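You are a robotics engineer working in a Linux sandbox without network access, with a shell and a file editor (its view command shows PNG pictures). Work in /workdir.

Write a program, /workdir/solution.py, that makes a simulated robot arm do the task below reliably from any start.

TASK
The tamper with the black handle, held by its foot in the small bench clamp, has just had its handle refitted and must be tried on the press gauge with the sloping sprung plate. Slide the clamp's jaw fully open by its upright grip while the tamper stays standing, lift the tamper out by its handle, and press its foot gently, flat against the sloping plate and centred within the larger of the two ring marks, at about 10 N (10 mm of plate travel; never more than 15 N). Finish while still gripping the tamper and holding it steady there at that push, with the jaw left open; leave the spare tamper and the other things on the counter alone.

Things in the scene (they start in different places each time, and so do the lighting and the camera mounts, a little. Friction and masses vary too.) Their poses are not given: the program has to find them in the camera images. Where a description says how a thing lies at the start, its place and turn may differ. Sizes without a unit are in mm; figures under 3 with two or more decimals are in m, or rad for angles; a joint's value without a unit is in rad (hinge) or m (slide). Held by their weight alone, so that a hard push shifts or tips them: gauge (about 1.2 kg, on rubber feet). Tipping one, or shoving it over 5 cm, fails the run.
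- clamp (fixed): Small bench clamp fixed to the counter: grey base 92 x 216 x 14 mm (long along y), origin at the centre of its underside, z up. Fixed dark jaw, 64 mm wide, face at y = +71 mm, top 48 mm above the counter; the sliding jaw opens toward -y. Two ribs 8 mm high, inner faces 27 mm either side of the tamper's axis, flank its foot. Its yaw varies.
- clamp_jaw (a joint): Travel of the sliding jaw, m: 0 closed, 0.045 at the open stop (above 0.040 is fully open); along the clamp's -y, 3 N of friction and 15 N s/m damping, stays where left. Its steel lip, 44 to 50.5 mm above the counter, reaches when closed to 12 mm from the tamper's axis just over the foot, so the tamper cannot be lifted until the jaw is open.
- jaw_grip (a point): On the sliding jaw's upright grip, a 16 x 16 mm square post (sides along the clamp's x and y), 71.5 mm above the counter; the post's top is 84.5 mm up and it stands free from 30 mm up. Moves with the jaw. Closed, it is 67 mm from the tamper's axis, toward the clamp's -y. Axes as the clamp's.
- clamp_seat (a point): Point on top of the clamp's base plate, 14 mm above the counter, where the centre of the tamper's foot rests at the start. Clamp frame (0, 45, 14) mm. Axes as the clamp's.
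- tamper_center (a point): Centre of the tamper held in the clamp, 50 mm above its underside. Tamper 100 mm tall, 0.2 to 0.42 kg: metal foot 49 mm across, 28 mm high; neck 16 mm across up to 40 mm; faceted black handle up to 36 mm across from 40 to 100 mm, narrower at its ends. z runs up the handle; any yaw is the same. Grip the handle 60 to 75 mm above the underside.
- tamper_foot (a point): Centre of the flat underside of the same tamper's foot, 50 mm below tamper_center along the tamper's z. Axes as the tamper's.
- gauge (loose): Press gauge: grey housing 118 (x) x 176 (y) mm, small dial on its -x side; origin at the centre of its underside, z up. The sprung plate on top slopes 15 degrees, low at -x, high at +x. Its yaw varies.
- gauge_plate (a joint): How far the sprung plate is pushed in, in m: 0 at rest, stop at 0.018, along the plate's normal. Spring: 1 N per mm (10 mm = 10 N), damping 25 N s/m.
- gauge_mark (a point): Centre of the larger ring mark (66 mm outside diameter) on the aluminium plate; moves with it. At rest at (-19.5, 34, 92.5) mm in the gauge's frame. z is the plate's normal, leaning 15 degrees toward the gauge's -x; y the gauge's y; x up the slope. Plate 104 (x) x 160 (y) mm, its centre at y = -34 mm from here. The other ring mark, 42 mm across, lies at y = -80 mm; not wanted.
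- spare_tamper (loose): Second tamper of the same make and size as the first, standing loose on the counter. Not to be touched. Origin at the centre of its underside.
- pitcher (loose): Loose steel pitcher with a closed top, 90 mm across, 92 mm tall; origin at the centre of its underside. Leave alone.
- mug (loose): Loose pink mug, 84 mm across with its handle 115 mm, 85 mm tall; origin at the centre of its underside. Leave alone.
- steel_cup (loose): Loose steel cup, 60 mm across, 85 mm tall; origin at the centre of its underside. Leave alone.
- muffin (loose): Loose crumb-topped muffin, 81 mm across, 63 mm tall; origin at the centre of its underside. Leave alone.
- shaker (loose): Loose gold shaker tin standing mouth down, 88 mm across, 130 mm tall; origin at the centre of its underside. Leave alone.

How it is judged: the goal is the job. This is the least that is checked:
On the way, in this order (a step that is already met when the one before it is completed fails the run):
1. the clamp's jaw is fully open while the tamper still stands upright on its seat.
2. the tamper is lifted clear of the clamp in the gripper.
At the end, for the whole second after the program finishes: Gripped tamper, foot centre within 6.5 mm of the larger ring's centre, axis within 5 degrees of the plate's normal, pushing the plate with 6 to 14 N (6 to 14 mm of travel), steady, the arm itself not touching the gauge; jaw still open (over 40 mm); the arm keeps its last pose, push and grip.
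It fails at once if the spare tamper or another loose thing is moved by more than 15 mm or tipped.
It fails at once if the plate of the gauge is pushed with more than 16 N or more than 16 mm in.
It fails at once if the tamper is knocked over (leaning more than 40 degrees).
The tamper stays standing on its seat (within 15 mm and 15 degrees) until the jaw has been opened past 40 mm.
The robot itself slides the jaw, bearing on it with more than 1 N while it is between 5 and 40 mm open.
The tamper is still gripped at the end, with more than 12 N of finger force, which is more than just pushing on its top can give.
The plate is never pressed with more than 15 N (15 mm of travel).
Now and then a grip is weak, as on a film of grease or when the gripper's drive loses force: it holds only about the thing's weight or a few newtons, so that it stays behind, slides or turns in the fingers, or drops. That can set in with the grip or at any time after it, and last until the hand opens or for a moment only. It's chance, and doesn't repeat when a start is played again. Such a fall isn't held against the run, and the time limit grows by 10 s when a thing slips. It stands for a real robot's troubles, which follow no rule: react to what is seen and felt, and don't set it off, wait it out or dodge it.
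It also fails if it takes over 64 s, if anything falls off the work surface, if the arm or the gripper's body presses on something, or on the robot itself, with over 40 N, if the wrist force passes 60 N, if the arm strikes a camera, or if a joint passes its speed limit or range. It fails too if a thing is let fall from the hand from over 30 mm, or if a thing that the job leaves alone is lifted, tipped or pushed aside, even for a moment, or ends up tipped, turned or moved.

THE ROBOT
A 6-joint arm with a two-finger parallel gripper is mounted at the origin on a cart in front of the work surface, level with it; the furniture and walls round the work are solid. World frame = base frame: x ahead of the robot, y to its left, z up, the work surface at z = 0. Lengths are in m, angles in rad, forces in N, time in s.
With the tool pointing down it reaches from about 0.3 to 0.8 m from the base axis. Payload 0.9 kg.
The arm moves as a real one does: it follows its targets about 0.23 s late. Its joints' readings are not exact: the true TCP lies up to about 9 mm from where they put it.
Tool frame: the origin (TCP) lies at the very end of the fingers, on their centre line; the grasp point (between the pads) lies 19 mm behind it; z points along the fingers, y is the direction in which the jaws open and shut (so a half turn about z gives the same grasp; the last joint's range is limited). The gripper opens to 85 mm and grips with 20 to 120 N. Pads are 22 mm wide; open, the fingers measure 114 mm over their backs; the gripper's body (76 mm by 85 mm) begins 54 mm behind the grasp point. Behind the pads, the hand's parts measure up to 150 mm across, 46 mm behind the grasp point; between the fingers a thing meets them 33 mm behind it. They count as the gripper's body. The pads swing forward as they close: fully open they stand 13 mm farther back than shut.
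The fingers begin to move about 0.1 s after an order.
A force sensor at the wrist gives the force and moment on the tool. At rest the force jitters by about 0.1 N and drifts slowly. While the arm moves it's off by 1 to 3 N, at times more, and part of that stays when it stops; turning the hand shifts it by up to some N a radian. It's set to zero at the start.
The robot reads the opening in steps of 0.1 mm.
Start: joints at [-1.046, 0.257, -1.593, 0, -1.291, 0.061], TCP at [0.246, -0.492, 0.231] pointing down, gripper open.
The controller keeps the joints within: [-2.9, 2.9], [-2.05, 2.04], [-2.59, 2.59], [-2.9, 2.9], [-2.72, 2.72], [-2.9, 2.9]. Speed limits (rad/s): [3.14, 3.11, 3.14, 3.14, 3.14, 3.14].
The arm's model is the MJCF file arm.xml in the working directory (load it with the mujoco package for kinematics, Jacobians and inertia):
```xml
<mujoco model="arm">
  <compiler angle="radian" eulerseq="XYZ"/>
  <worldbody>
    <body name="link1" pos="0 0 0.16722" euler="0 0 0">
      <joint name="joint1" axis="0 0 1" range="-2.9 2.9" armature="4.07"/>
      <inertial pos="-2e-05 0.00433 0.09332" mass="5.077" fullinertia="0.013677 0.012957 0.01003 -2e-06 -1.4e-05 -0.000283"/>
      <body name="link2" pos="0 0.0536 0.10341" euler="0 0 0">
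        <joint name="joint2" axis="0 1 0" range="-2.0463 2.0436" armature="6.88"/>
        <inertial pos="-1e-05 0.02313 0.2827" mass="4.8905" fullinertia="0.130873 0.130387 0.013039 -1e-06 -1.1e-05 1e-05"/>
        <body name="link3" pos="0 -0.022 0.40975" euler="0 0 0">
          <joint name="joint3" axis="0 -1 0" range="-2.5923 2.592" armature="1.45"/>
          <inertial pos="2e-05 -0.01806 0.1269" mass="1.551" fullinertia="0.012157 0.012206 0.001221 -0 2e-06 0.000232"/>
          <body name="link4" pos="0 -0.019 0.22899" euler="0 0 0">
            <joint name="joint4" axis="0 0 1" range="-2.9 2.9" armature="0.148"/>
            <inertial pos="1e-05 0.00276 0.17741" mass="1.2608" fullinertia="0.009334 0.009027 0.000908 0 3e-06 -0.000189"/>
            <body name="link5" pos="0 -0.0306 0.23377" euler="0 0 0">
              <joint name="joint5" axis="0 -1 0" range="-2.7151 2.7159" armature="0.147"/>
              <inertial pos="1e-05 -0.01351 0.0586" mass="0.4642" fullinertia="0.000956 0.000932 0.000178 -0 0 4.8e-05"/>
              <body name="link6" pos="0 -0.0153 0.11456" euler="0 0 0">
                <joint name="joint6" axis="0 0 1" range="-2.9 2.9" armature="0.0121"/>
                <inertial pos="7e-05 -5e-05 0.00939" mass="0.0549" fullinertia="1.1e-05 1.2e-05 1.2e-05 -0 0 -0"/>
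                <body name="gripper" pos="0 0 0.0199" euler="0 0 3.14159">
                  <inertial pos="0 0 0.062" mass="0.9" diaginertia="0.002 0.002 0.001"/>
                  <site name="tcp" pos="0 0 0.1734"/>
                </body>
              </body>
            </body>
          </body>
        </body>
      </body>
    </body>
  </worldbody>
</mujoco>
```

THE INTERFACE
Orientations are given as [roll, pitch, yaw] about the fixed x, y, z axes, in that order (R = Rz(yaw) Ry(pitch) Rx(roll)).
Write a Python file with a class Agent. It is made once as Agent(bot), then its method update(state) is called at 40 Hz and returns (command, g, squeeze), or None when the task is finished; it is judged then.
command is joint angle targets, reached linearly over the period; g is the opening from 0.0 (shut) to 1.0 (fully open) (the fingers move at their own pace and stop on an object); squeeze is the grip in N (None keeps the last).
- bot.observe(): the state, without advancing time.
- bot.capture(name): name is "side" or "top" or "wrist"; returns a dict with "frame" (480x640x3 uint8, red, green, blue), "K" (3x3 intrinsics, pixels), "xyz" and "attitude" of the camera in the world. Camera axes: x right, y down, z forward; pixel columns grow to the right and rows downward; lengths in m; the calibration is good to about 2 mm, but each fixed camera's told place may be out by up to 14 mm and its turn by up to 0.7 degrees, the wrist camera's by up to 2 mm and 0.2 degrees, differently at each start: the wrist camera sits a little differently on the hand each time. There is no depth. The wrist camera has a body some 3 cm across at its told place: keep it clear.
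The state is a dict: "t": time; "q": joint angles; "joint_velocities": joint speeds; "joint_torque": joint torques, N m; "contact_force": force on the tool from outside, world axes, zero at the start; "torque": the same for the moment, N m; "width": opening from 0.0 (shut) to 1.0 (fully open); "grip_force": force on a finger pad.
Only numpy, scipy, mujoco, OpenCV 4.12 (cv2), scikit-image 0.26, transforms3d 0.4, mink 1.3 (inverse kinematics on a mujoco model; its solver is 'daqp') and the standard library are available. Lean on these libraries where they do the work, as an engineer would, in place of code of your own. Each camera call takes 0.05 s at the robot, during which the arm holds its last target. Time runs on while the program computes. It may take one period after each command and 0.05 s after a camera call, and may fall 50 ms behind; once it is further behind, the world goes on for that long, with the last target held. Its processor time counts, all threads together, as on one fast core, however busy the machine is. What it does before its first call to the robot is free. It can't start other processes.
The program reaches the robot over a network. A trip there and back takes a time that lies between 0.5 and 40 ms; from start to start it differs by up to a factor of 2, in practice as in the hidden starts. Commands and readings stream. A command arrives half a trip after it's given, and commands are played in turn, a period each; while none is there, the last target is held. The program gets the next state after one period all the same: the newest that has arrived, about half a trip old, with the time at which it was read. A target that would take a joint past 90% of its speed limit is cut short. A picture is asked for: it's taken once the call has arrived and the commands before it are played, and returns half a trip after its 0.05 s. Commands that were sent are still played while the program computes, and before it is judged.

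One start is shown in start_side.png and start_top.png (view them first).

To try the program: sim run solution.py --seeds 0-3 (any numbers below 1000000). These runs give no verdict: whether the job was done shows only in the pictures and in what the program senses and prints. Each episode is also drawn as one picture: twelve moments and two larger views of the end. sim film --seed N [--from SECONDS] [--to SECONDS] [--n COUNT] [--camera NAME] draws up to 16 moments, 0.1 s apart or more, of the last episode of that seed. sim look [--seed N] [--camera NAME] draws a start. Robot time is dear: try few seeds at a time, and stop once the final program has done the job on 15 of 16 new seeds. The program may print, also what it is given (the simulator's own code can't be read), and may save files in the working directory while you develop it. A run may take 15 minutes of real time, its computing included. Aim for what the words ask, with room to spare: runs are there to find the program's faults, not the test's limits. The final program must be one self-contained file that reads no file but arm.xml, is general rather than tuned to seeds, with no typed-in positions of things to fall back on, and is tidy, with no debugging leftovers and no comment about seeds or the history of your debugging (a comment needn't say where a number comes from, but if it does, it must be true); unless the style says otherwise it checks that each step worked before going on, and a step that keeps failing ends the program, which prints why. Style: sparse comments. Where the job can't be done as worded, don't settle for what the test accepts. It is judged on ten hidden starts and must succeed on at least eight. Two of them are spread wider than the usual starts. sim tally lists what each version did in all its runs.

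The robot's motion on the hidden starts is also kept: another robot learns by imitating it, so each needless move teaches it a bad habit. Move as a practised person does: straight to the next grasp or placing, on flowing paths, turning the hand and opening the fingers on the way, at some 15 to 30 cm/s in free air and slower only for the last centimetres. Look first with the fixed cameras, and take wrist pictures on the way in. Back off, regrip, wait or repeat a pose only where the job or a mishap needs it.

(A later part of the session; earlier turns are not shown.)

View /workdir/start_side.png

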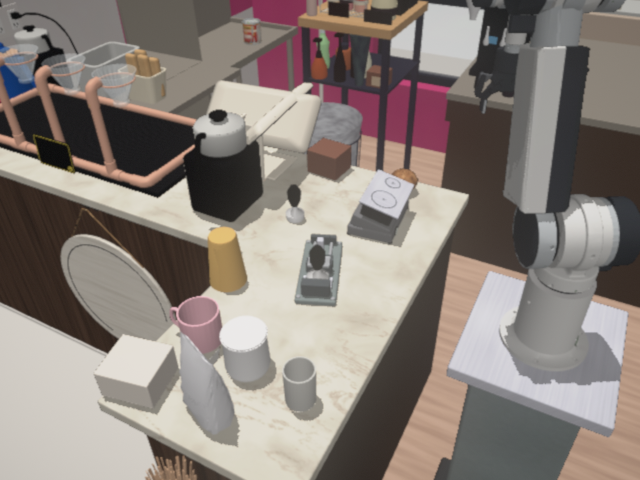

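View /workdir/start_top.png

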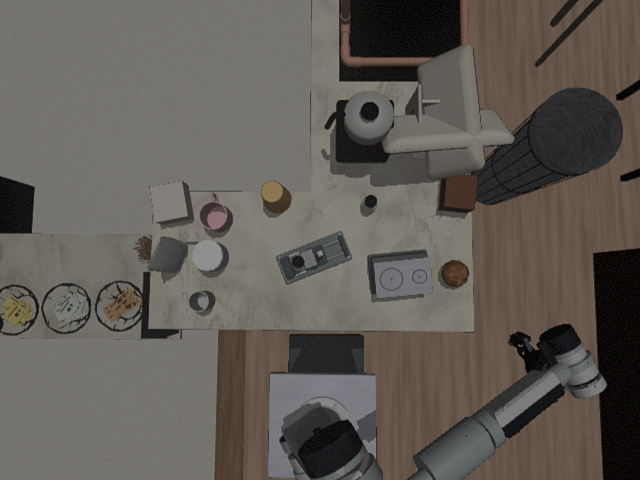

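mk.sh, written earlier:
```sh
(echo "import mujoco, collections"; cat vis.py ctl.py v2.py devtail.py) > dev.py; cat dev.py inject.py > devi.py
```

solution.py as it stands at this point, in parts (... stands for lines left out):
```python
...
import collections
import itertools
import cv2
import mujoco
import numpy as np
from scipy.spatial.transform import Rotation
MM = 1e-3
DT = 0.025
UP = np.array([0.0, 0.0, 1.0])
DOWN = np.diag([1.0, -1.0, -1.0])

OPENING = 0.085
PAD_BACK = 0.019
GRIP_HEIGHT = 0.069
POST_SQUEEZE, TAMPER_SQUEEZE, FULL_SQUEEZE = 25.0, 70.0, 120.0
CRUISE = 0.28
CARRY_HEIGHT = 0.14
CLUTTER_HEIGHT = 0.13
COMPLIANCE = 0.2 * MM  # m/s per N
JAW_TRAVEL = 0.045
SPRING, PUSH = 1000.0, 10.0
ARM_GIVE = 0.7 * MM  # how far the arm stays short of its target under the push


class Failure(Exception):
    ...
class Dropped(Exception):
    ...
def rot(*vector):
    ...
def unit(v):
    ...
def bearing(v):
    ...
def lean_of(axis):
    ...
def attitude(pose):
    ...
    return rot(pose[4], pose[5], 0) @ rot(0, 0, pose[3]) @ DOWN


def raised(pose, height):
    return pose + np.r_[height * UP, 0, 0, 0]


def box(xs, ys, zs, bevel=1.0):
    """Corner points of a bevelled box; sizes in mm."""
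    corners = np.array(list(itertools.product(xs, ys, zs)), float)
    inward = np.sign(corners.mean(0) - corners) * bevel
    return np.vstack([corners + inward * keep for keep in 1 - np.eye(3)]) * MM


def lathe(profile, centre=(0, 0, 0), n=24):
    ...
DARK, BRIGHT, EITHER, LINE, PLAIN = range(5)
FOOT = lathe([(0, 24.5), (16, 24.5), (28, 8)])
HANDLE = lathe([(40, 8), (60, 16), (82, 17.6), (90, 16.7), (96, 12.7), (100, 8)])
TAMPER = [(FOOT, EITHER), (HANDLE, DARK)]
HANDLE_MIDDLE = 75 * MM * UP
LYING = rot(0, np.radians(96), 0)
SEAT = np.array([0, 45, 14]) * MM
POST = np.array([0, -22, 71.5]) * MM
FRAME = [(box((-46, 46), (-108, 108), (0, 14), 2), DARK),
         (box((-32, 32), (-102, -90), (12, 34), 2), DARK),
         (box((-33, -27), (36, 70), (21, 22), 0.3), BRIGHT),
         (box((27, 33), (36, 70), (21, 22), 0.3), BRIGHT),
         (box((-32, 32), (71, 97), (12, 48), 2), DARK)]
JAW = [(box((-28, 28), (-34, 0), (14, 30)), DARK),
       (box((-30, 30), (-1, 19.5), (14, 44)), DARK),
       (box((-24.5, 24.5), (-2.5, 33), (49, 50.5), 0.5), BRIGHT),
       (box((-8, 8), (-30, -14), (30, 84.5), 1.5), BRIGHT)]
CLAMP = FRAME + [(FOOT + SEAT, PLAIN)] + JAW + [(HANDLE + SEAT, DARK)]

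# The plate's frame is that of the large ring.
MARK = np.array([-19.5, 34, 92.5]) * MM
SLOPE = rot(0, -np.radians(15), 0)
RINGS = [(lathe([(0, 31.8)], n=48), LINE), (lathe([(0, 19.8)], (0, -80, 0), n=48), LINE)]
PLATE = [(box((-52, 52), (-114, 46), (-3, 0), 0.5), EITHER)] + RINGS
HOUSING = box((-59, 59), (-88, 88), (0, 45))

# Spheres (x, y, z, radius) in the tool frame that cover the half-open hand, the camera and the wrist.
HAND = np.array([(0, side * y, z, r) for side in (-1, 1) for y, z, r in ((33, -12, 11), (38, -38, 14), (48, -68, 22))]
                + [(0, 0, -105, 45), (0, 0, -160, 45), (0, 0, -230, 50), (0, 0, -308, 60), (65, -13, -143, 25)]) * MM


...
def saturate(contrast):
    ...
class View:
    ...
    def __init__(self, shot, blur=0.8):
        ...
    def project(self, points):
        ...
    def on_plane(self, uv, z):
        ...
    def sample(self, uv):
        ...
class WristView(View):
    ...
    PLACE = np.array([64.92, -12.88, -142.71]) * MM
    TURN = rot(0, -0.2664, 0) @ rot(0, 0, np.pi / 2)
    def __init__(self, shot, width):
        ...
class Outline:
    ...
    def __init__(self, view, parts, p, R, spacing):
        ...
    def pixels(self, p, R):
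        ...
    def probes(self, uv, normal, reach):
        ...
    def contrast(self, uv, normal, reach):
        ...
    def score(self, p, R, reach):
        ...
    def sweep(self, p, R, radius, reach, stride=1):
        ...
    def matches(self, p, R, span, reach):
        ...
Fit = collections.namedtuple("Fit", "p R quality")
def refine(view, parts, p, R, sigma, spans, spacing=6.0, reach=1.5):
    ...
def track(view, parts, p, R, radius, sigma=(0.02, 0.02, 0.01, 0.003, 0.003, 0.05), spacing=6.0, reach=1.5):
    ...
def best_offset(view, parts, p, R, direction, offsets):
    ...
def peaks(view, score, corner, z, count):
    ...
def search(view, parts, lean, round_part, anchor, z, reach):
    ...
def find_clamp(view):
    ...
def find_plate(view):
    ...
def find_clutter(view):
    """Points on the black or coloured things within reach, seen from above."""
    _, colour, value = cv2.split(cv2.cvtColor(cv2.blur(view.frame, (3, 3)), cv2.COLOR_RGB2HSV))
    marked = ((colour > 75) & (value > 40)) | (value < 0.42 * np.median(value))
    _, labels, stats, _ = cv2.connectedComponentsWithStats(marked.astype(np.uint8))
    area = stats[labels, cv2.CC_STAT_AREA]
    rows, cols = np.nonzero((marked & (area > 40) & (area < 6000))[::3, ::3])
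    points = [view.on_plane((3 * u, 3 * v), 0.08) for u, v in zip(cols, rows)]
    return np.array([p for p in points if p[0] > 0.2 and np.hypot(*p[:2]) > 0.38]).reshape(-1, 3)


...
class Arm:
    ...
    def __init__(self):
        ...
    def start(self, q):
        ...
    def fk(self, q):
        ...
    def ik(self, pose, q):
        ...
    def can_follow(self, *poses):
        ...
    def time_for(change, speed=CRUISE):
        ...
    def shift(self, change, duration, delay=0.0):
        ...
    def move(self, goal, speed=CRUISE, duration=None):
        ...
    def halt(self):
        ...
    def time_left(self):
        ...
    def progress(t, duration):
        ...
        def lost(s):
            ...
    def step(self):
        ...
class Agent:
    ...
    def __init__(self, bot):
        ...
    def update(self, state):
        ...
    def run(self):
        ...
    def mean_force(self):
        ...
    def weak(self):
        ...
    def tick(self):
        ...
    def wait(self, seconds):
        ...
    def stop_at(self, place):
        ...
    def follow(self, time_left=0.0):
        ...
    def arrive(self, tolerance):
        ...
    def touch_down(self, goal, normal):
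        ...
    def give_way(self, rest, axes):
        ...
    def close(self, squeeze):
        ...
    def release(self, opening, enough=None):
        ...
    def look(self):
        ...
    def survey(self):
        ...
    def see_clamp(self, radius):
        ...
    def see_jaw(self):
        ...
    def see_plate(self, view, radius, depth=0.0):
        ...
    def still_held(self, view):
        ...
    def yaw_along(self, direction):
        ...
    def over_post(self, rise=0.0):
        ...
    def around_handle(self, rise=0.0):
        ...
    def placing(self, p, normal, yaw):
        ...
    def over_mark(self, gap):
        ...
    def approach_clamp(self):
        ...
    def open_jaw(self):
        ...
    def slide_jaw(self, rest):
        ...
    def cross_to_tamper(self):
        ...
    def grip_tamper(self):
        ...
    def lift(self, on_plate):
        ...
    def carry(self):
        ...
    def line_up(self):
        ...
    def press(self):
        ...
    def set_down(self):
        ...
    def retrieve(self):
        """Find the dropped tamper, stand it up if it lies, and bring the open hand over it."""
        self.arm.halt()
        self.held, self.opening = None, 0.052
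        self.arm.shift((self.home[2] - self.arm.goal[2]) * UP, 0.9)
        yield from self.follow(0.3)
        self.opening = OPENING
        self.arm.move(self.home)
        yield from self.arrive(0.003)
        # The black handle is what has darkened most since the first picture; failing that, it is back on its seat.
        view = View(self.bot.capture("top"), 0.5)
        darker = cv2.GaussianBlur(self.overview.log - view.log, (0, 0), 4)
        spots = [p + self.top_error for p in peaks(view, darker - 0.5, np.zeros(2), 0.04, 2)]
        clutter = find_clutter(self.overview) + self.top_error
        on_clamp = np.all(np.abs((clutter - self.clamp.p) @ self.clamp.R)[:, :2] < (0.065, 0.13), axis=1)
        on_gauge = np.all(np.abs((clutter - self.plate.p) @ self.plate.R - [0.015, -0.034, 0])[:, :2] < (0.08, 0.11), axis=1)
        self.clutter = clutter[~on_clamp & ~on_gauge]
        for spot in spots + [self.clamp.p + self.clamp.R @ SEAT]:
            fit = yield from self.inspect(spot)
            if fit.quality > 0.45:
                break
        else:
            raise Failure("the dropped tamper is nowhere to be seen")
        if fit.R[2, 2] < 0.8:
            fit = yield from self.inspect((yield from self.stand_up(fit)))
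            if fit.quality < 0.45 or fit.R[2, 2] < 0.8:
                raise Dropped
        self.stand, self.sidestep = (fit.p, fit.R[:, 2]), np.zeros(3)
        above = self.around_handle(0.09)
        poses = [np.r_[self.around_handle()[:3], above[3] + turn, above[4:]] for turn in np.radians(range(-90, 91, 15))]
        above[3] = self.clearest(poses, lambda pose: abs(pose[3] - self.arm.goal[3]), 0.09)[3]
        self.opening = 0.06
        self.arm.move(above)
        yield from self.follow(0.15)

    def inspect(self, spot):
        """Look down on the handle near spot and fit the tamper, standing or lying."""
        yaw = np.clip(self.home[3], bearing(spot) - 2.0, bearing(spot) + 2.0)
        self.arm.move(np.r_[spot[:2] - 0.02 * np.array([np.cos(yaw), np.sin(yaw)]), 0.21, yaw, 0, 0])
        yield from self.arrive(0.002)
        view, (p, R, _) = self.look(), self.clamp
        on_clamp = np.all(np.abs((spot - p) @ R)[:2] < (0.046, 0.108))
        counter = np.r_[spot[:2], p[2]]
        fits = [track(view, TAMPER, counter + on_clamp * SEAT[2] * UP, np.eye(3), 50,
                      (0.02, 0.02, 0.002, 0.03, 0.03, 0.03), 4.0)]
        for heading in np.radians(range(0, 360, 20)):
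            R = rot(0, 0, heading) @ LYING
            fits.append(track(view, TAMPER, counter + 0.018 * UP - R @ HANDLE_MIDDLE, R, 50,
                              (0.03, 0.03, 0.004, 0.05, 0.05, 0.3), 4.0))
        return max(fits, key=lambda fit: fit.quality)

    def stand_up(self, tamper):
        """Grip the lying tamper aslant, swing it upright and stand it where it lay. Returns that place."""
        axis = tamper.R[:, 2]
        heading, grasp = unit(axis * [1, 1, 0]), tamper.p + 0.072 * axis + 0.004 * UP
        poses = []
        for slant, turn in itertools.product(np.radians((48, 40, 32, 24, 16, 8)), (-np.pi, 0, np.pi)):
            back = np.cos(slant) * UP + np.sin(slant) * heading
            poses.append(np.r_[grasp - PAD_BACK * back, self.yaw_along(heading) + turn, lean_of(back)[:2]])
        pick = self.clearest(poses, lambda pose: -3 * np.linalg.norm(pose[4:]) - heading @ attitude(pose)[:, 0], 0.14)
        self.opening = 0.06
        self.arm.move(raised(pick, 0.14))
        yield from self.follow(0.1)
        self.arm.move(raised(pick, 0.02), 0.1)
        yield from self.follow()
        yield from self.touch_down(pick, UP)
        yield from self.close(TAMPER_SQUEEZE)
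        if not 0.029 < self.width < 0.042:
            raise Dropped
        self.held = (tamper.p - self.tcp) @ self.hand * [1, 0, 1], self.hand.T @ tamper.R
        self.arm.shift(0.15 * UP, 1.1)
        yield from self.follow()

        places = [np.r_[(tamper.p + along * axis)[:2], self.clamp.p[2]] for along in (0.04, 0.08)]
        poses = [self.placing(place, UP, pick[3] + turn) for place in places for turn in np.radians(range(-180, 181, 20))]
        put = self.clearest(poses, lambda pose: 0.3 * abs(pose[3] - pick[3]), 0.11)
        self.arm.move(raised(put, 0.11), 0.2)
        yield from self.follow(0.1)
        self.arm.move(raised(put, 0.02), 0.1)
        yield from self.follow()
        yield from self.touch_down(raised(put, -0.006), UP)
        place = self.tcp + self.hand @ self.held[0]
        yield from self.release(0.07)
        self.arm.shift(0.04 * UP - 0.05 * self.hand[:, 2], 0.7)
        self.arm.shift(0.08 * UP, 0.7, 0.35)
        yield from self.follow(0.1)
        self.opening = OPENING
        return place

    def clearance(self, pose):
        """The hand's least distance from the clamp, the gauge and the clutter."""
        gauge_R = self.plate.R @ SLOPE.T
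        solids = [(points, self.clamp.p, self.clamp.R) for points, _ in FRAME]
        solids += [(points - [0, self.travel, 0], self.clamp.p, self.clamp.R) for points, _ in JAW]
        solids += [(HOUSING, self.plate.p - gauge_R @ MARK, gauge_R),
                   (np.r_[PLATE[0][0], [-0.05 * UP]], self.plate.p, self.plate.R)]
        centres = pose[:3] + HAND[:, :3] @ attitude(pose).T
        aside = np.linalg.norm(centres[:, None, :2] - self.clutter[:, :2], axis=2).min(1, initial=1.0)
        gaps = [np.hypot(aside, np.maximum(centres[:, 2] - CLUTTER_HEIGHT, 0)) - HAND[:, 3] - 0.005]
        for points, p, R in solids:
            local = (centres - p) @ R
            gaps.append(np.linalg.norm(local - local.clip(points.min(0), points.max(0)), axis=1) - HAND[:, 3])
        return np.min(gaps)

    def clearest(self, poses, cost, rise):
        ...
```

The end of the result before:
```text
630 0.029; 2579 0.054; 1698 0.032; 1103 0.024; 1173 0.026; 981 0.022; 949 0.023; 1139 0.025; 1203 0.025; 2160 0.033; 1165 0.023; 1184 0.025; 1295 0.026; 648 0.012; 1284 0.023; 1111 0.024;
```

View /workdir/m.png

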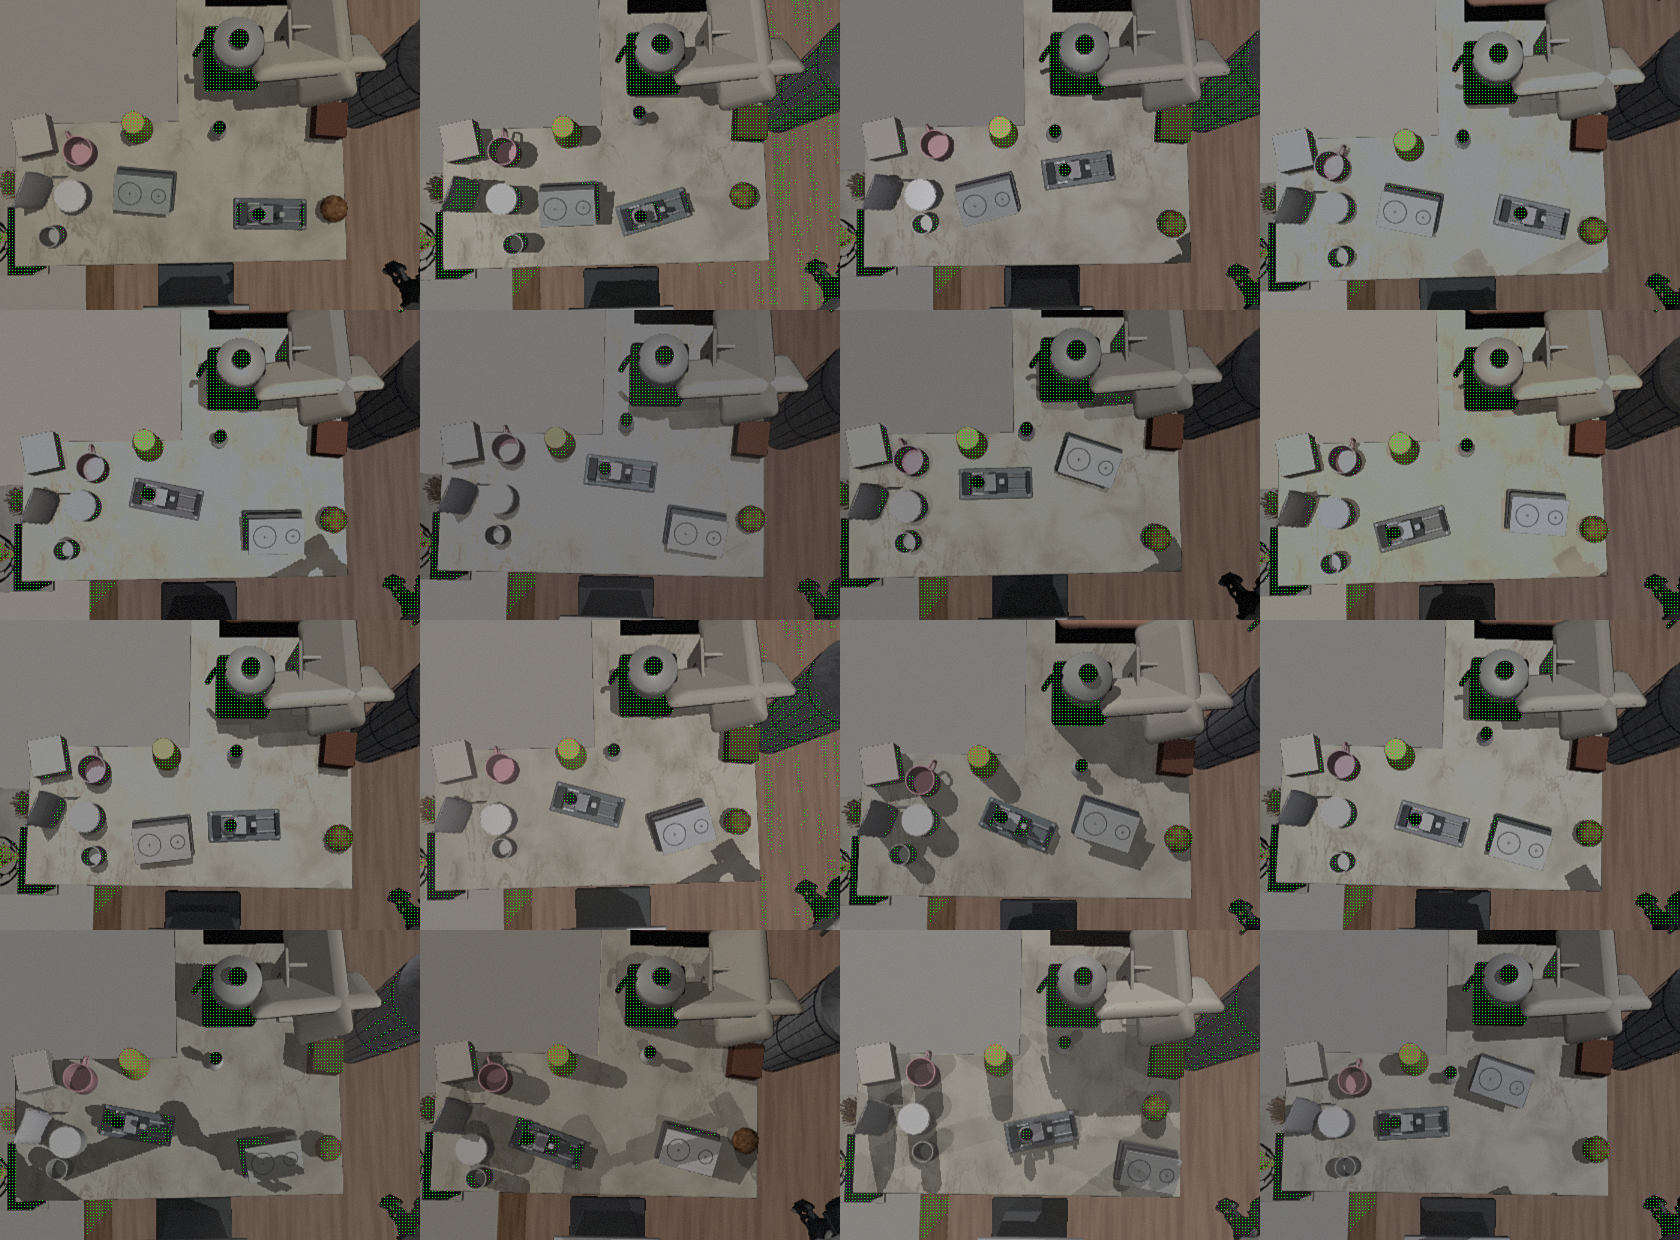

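```bash
cd /workdir; python - <<'E'
s=open('solution.py').read()
def rep(a,b):
    global s
    assert s.count(a)==1,a
    s=s.replace(a,b)
rep("CLUTTER_HEIGHT = 0.13\n","")
rep("Points on the black or coloured things within reach, seen from above.","Columns (x, y, height) on the black or coloured things seen from above; large things are taken as tall.")
rep("""    points = [view.on_plane((3 * u, 3 * v), 0.08) for u, v in zip(cols, rows)]
""","""    points = [np.r_[view.on_plane((u, v), 0.08)[:2], 0.35 if area[v, u] > 1200 else 0.13]
              for u, v in zip(3 * cols, 3 * rows)]
""")
rep("""        aside = np.linalg.norm(centres[:, None, :2] - self.clutter[:, :2], axis=2).min(1, initial=1.0)
        gaps = [np.hypot(aside, np.maximum(centres[:, 2] - CLUTTER_HEIGHT, 0)) - HAND[:, 3] - 0.005]
""","""        apart = (centres[:, None] - self.clutter).clip((-1, -1, 0), None)
        gaps = [np.linalg.norm(apart, axis=2).min(1, initial=1.0) - HAND[:, 3] - 0.005,
                np.where(HAND[:, 2] < -0.05, centres[:, 2] - self.clamp.p[2] - HAND[:, 3], 1.0)]
""")
rep("from the clamp, the gauge and the clutter.","from the clutter, the counter, the clamp and the gauge.")
rep("""        clutter = find_clutter(self.overview) + self.top_error
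        on_clamp = np.all(np.abs((clutter - self.clamp.p) @ self.clamp.R)[:, :2] < (0.065, 0.13), axis=1)
        on_gauge = np.all(np.abs((clutter - self.plate.p) @ self.plate.R - [0.015, -0.034, 0])[:, :2] < (0.08, 0.11), axis=1)
        self.clutter = clutter[~on_clamp & ~on_gauge]
""","""        clutter = find_clutter(self.overview) + self.top_error
        self.clutter = clutter[~within(clutter, *self.clamp[:2], (0.065, 0.13))
                               & ~within(clutter, *self.gauge(), (0.08, 0.11))]
""")
rep("""def box(xs""","""def within(points, p, R, half_size):
    \"\"\"Whether points lie over a rectangle centred on a pose.\"\"\"
    return np.all(np.abs((points - p) @ R)[..., :2] < half_size, axis=-1)


def box(xs""")
rep("on_clamp = np.all(np.abs((spot - p) @ R)[:2] < (0.046, 0.108))","on_clamp = within(spot, p, R, (0.046, 0.108))")
rep("""    def clearance(self""","""    def gauge(self):
        R = self.plate.R @ SLOPE.T
        return self.plate.p - R @ MARK, R

    def clearance(self""")
rep("        gauge_R = self.plate.R @ SLOPE.T\n","")
rep("""[(HOUSING, self.plate.p - gauge_R @ MARK, gauge_R),
                   (np.r_[PLATE[0][0], [-0.05 * UP]], self.plate.p, self.plate.R)]""","""[(HOUSING, *self.gauge()), (PLATE_BODY, self.plate.p, self.plate.R)]""")
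rep("HOUSING = box(","PLATE_BODY = box((-52, 52), (-114, 46), (-50, 0))\nHOUSING = box(")
open('solution.py','w').write(s)
E
sh mk.sh
cat > inject.json <<'E'
{"(426,-223)":["slide_jaw",0.0,null,"grease",2.0], "(439,-101)":["carry",0.15,0.4,"drive",4], "(523,96)":["carry",0.9,0.4,"drive",4], "(587,-10)":["carry",0.9,0.085,"drive",2], "(553,104)":["carry",1.3,0.4,"drive",4],"(454,-227)":["line_up",0.5,null,"drive",2.5]}
E
sim run devi.py --seeds 1,2,4,5,6,7
```

```text
seed 1: ran (16.0 s)
  peaks (forces smoothed over 0.04 s; joint_speed as a share of its limit): {'wrist_N': 20.84, 'joint_speed': 0.31}
  printed:
    /workdir/data/run_1799219104296519029.pkl
    FAULT ['slide_jaw', 0.0, None, 'grease', 2.0]
    3.17 fault on
    4.47 fault off
    4.75 jaw 0.5 [ 425.7 -221.9    2.9] 0.73
    The jaw is only 1 mm open; gripping it again.
    7.78 jaw 45.5 [ 425.6 -221.8    2.8] 0.78
    9.96 held True [-0.5 -0.5 51.3] [ 0. -0.]
    12.07 held True [-0.6 -0.5 51.5] [ 0. -0.]
    12.07 plate [-1.4  7.1  3.2] 0.94
    12.54 held True [-0.4 -0.6 51.2] [ 0. -0.]
    12.54 plate [-0.9  0.3  0.2] 0.98
    14.29 held True [-0.7 -0.5 51.5] [ 0. -0.]
    14.29 plate [-0.1  0.2 -9.8] 0.99
    Holding 9.6 N, 0.6 mm off centre.
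seed 2: ran (21.87 s, 0.08 s of it while the program computed)
  peaks (forces smoothed over 0.04 s; joint_speed as a share of its limit): {'wrist_N': 19.46, 'joint_speed': 0.42}
  printed:
    /workdir/data/run_1799219104468648858.pkl
    FAULT ['carry', 0.15, 0.4, 'drive', 4]
    5.12 jaw 45.5 [ 438.9 -101.     2. ] 0.77
    7.28 held True [-0.6  1.1 51.5] [ 0. -0.]
    7.44 fault on
    7.87 fault off
    The tamper is out of the fingers; looking for it.
    13.94 inspect [426.6 -57.7  15.8] [427.5 -61.2  17.9] [  0.1   0.5 100. ] 0.85
    13.94 clearest [427.6 -61.   67.9] [-63.4  -0.3   0.1] 26.91
    16.67 held True [-0.6  1.  54.4] [ 0.  -0.1]
    18.34 held True [ 0.3  0.5 51.6] [ 0.  -0.1]
    18.34 plate [-0.7  1.4  3.3] 0.97
    18.81 held True [ 0.3  0.5 51.8] [ 0.  -0.1]
    18.81 plate [-0.6 -0.1 -0.5] 0.98
    20.18 held True [-0.1  0.7 52.6] [ 0.  -0.1]
    20.18 plate [ 0.1  0.2 -8.8] 0.97
    Holding 9.7 N, 0.5 mm off centre.
seed 4: ran (15.86 s)
  peaks (forces smoothed over 0.04 s; joint_speed as a share of its limit): {'wrist_N': 16.09, 'joint_speed': 0.36}
  printed:
    /workdir/data/run_1799219104308610706.pkl
    FAULT ['slide_jaw', 0.0, None, 'grease', 2.0]
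    3.15 fault on
    4.40 fault off
    4.67 jaw 1.5 [ 454.7 -225.7    1.4] 0.69
    The jaw is only 1 mm open; gripping it again.
    7.48 jaw 46.0 [ 454.6 -225.7    1.6] 0.7
    9.74 held True [-1.3  0.8 52.6] [ 0.1 -0.1]
    11.82 held True [-1.3  1.  52.5] [ 0.1 -0.1]
    11.82 plate [-5.5  6.2  4.4] 1.0
    12.30 held True [-1.3  0.9 52.7] [ 0.1 -0.1]
    12.30 plate [-1.3  0.4 -0.2] 1.0
    14.15 held True [-1.4  0.9 52.7] [ 0.1 -0.1]
    14.15 plate [-0.2  0.2 -9.5] 1.0
    Holding 9.8 N, 0.3 mm off centre.
seed 5: ran (41.43 s, 0.2 s of it while the program computed)
  peaks (forces smoothed over 0.04 s; joint_speed as a share of its limit): {'wrist_N': 21.58, 'joint_speed': 0.49}
  printed:
    /workdir/data/run_1799219104614269590.pkl
    FAULT ['carry', 0.9, 0.4, 'drive', 4]
    5.86 jaw 45.5 [523.1  97.    1.9] 0.92
    8.03 held True [ 0.   1.3 51.5] [-0. -0.]
    8.94 fault on
    9.37 fault off
    The tamper is out of the fingers; looking for it.
    15.58 inspect [370.4  91.5  42.1] [437.4  77.2  27.6] [-98.2  15.7 -10.2] 0.67
    15.58 clearest [371.9  87.6   6. ] [171.   -2.5 -15.8] 47.47
    23.61 clearest [349.3 100.6  69.6] [131.   60.3  52.2] 20.03
    32.96 inspect [358.7  89.5   1.1] [363.1  90.6   2.2] [ -1.3  -0.2 100. ] 0.82
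    32.96 clearest [362.4  90.4  52.2] [-63.4   0.1  -0.7] 86.38
    35.65 held True [-1.3  1.4 52.8] [ 0.  -0.1]
    37.44 held True [-1.3  1.4 52.9] [ 0.  -0.1]
    37.44 plate [ 2.6 -6.6  2. ] 1.0
    37.91 held True [-1.4  1.4 53.3] [ 0.  -0.1]
    37.91 plate [-0.2 -0.2  0.3] 1.0
    39.75 held True [-1.1  1.5 52.6] [ 0.  -0.1]
    39.75 plate [ 0.2  0.2 -9.2] 1.0
    Holding 10.1 N, 0.6 mm off centre.
seed 6: ran (13.74 s)
  peaks (forces smoothed over 0.04 s; joint_speed as a share of its limit): {'wrist_N': 17.13, 'joint_speed': 0.26}
  printed:
    /workdir/data/run_1799219138543732956.pkl
    FAULT ['carry', 0.9, 0.085, 'drive', 2]
    5.80 jaw 45.0 [587.8  -9.1   4.2] 0.8
    7.97 held True [-0.5  1.4 52. ] [ 0.  -0.1]
    8.87 fault on
    8.97 fault off
    9.87 held True [-0.4  1.5 54.7] [ 0.  -0.1]
    9.87 plate [-0.5 -1.2  2. ] 1.0
    10.33 held True [-0.3  1.4 54.6] [ 0.  -0.1]
    10.33 plate [-0.2 -0.2  0.5] 1.0
    12.05 held True [-0.1  1.5 54.3] [ 0.  -0.1]
    12.05 plate [ 0.1  0.2 -9.4] 1.0
    Holding 9.8 N, 0.4 mm off centre.
seed 7: ran (18.07 s, 0.15 s of it while the program computed)
  peaks (forces smoothed over 0.04 s; joint_speed as a share of its limit): {'wrist_N': 24.21, 'joint_speed': 0.31}
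  printed:
    /workdir/data/run_1799219138574275316.pkl
    FAULT ['carry', 1.3, 0.4, 'drive', 4]
    6.00 jaw 45.5 [554.  105.3   3.5] 0.78
    8.17 held True [-0.7  0.3 51.9] [ 0. -0.]
    9.48 fault on
    9.91 fault off
    9.96 held False [-0.7  0.3 51.9] [ 0. -0.]
    9.96 plate [ 1.  -1.6  3.4] 1.0
    The tamper is out of the fingers; looking for it.
    16.55 inspect [646.6  24.7  43.6] [614.5 -38.2  31.4] [48.9 86.6 -9.8] 0.65
    Stopped: the hand has no room to reach the dropped tamper
seed 1 drawn, picture: /workdir/pics/film_34_1.png
seed 2 drawn, picture: /workdir/pics/film_34_2.png
seed 4 drawn, picture: /workdir/pics/film_34_4.png
seed 5 drawn, picture: /workdir/pics/film_34_5.png
seed 6 drawn, picture: /workdir/pics/film_34_6.png
seed 7 drawn, picture: /workdir/pics/film_34_7.png
6 run
```

```bash
cd /workdir; python - <<'E'
s=open('solution.py').read()
a=s.index("        self.arm.move(np.r_[spot[:2] - 0.02");b=s.index("        for heading in")
s=s[:a]+'''        self.arm.move(np.r_[spot[:2] - 0.02 * np.array([np.cos(yaw), np.sin(yaw)]), self.home[2], yaw, 0, 0])
        yield from self.arrive(0.002)
        view, counter = self.look(), np.r_[spot[:2], self.clamp.p[2]]
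        p, R = counter + within(spot, *self.clamp[:2], (0.046, 0.108)) * SEAT[2] * UP, np.eye(3)
        if within(spot, *self.gauge(), (0.08, 0.088)):
            R = self.plate.R
            p = counter + UP * ((self.plate.p - counter) @ R[:, 2] - 0.003) / R[2, 2]
        fits = [track(view, TAMPER, p, R, 80, (0.02, 0.02, 0.003, 0.03, 0.03, 0.03), 4.0)]
'''+s[b:]
open('solution.py','w').write(s)
E
sh mk.sh
cat > inject.json <<'E'
{"(426,-223)":["line_up",0.5,null,"drive",2.5], "(439,-101)":["carry",0.9,0.13,"drive",3], "(523,96)":["press",0.5,null,"grease",1.5], "(587,-10)":["lift",0.3,null,"drive",2.5]}
E
sim run devi.py --seeds 1,2,5,6
```

```text
seed 1: ran (16.15 s)
  peaks (forces smoothed over 0.04 s; joint_speed as a share of its limit): {'wrist_N': 20.86, 'joint_speed': 0.31}
  printed:
    /workdir/data/run_1799219227497260380.pkl
    FAULT ['line_up', 0.5, None, 'drive', 2.5]
    4.67 jaw 45.0 [ 425.7 -221.9    2.9] 0.72
    6.85 held True [-0.7 -0.6 51.6] [ 0. -0.]
    8.96 held True [-0.7 -0.5 51.5] [ 0. -0.]
    8.96 plate [-1.6  7.1  3.3] 0.94
    9.44 held True [-0.6 -0.5 51.4] [ 0. -0.]
    9.44 plate [-0.8  0.3  0. ] 0.98
    9.54 fault on
    The tamper is slipping; setting it down to grip it again.
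    10.67 fault off
    12.07 held True [-1.7 -0.6 52.3] [0.1 0. ]
    12.07 held True [-1.7 -0.6 52.3] [0.1 0. ]
    12.07 plate [-0.1  0.1 -0. ] 0.98
    12.62 held True [-1.6 -0.6 52.2] [0.1 0. ]
    12.62 plate [ 0.  -0.   0.1] 0.99
    14.45 held True [-1.7 -0.6 52.3] [0.1 0. ]
    14.45 plate [-0.   0.1 -9.4] 0.98
    Holding 9.4 N, 0.6 mm off centre.
seed 2: ran (40.07 s, 0.26 s of it while the program computed)
  peaks (forces smoothed over 0.04 s; joint_speed as a share of its limit): {'wrist_N': 22.69, 'joint_speed': 0.57}
  printed:
    /workdir/data/run_1799219227772350262.pkl
    FAULT ['carry', 0.9, 0.13, 'drive', 3]
    5.12 jaw 45.5 [ 438.9 -101.     2. ] 0.77
    7.28 held True [-0.6  1.1 51.5] [ 0. -0.]
    8.19 fault on
    8.34 fault off
    The tamper is out of the fingers; looking for it.
    15.12 inspect [337.7  52.5  42.7] [393.3  12.1  24.9] [-82.2  56.6  -6. ] 0.67
    15.12 clearest [338.4  49.9   6.3] [145.5  -9.1 -13.2] 34.56
    22.75 clearest [328.6  71.6  69.3] [85.5 77.2 -6.2] 18.38
    31.94 inspect [327.2  57.6   2.6] [329.1  60.7   2.2] [ -0.8  -1.  100. ] 0.73
    31.94 clearest [328.7  60.2  52.2] [-63.4   0.6  -0.5] 30.56
    34.79 held True [-1.2  1.1 52.7] [ 0.  -0.1]
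    36.16 held True [-1.2  1.1 52.7] [ 0.  -0.1]
    36.16 plate [-0.9  3.5  3.3] 0.98
    36.63 held True [-1.1  1.  52.6] [ 0.  -0.1]
    36.63 plate [-0.4  0.1 -0.2] 1.0
    38.38 held True [-1.4  1.2 53.1] [ 0.  -0.1]
    38.38 plate [-0.   0.2 -9.1] 0.99
    Holding 10.0 N, 0.4 mm off centre.
seed 5: ran (13.89 s)
  peaks (forces smoothed over 0.04 s; joint_speed as a share of its limit): {'wrist_N': 21.55, 'joint_speed': 0.32}
  printed:
    /workdir/data/run_1799219227440182314.pkl
    FAULT ['press', 0.5, None, 'grease', 1.5]
    5.79 jaw 45.5 [523.   97.    1.9] 0.87
    7.96 held True [-0.2  1.2 52.2] [-0. -0.]
    10.03 held True [ 0.2  1.4 51.2] [-0. -0.]
    10.03 plate [ 2.7 -6.5  1.7] 1.0
    10.49 held True [ 0.2  1.4 51.2] [-0. -0.]
    10.49 plate [-0.2 -0.3  0.5] 1.0
    11.01 fault on
    12.21 held True [ 0.4  1.8 51.2] [-0. -0.]
    12.21 plate [ 0.2  0.2 -9.6] 1.0
    Holding 9.7 N, 0.6 mm off centre.
seed 6: ran (16.52 s)
  peaks (forces smoothed over 0.04 s; joint_speed as a share of its limit): {'wrist_N': 17.13, 'joint_speed': 0.26}
  printed:
    /workdir/data/run_1799219227788994599.pkl
    FAULT ['lift', 0.3, None, 'drive', 2.5]
    5.80 jaw 45.0 [587.8  -9.1   4.2] 0.8
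    7.77 fault on
    7.97 held False [ 0.3  1.5 64.2] [ 0.  -0.1]
    The tamper is slipping; setting it down to grip it again.
    8.97 fault off
    10.63 held True [-1.4  1.4 52.4] [ 0.  -0.1]
    12.53 held True [-1.4  1.3 52.4] [ 0.  -0.1]
    12.53 plate [-0.5 -1.2  2. ] 1.0
    13.00 held True [-1.4  1.4 52.2] [ 0.  -0.1]
    13.00 plate [-0.2 -0.2  0.5] 1.0
    14.84 held True [-1.3  1.4 52.1] [ 0.  -0.1]
    14.84 plate [ 0.1  0.2 -9.1] 1.0
    Holding 9.7 N, 0.4 mm off centre.
seed 1 drawn, picture: /workdir/pics/film_38_1.png
seed 2 drawn, picture: /workdir/pics/film_38_2.png
seed 5 drawn, picture: /workdir/pics/film_38_5.png
seed 6 drawn, picture: /workdir/pics/film_38_6.png
4 run
```

```bash
cd /workdir; sed -i 's/for along in (0.04, 0.08)/for along in (0.035, 0.055)/' solution.py; python -m pyflakes solution.py 2>&1 | head; awk 'length>120{print FILENAME": "FNR": "length}' solution.py; wc -l solution.py; md5sum solution.py; sim run solution.py --seeds 100-107
```

```text
solution.py: 875: 122
914 solution.py
f6fcf2e33ee411166b5e38465ba3b139  solution.py
seed 100: ran (13.64 s, 0.07 s of it while the program computed)
  peaks (forces smoothed over 0.04 s; joint_speed as a share of its limit): {'wrist_N': 24.53, 'joint_speed': 0.26}
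  printed:
    Holding 10.0 N, 0.3 mm off centre.
seed 101: ran (12.97 s, 0.06 s of it while the program computed)
  peaks (forces smoothed over 0.04 s; joint_speed as a share of its limit): {'wrist_N': 14.77, 'joint_speed': 0.31}
  printed:
    Holding 10.2 N, 0.2 mm off centre.
seed 102: ran (13.37 s, 0.05 s of it while the program computed)
  peaks (forces smoothed over 0.04 s; joint_speed as a share of its limit): {'wrist_N': 23.44, 'joint_speed': 0.29}
  printed:
    Holding 9.8 N, 0.5 mm off centre.
seed 103: ran (13.13 s, 0.09 s of it while the program computed)
  peaks (forces smoothed over 0.04 s; joint_speed as a share of its limit): {'wrist_N': 10.78, 'joint_speed': 0.23}
  printed:
    Holding 9.4 N, 0.8 mm off centre.
seed 104: ran (13.57 s)
  peaks (forces smoothed over 0.04 s; joint_speed as a share of its limit): {'wrist_N': 20.21, 'joint_speed': 0.31}
  printed:
    Holding 9.8 N, 0.5 mm off centre.
seed 105: ran (13.82 s, 0.05 s of it while the program computed)
  peaks (forces smoothed over 0.04 s; joint_speed as a share of its limit): {'wrist_N': 25.03, 'joint_speed': 0.3}
  printed:
    Holding 9.8 N, 0.5 mm off centre.
seed 106: ran (13.45 s, 0.05 s of it while the program computed)
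  peaks (forces smoothed over 0.04 s; joint_speed as a share of its limit): {'wrist_N': 13.62, 'joint_speed': 0.31}
  printed:
    Holding 9.9 N, 0.4 mm off centre.
seed 107: ran (13.35 s, 0.05 s of it while the program computed)
  peaks (forces smoothed over 0.04 s; joint_speed as a share of its limit): {'wrist_N': 22.06, 'joint_speed': 0.32}
  printed:
    Holding 10.1 N, 0.3 mm off centre.
seed 100 drawn, picture: /workdir/pics/film_46_100.png
seed 101 drawn, picture: /workdir/pics/film_46_101.png
seed 102 drawn, picture: /workdir/pics/film_46_102.png
seed 103 drawn, picture: /workdir/pics/film_46_103.png
seed 104 drawn, picture: /workdir/pics/film_46_104.png
seed 105 drawn, picture: /workdir/pics/film_46_105.png
seed 106 drawn, picture: /workdir/pics/film_46_106.png
seed 107 drawn, picture: /workdir/pics/film_46_107.png
8 run
```

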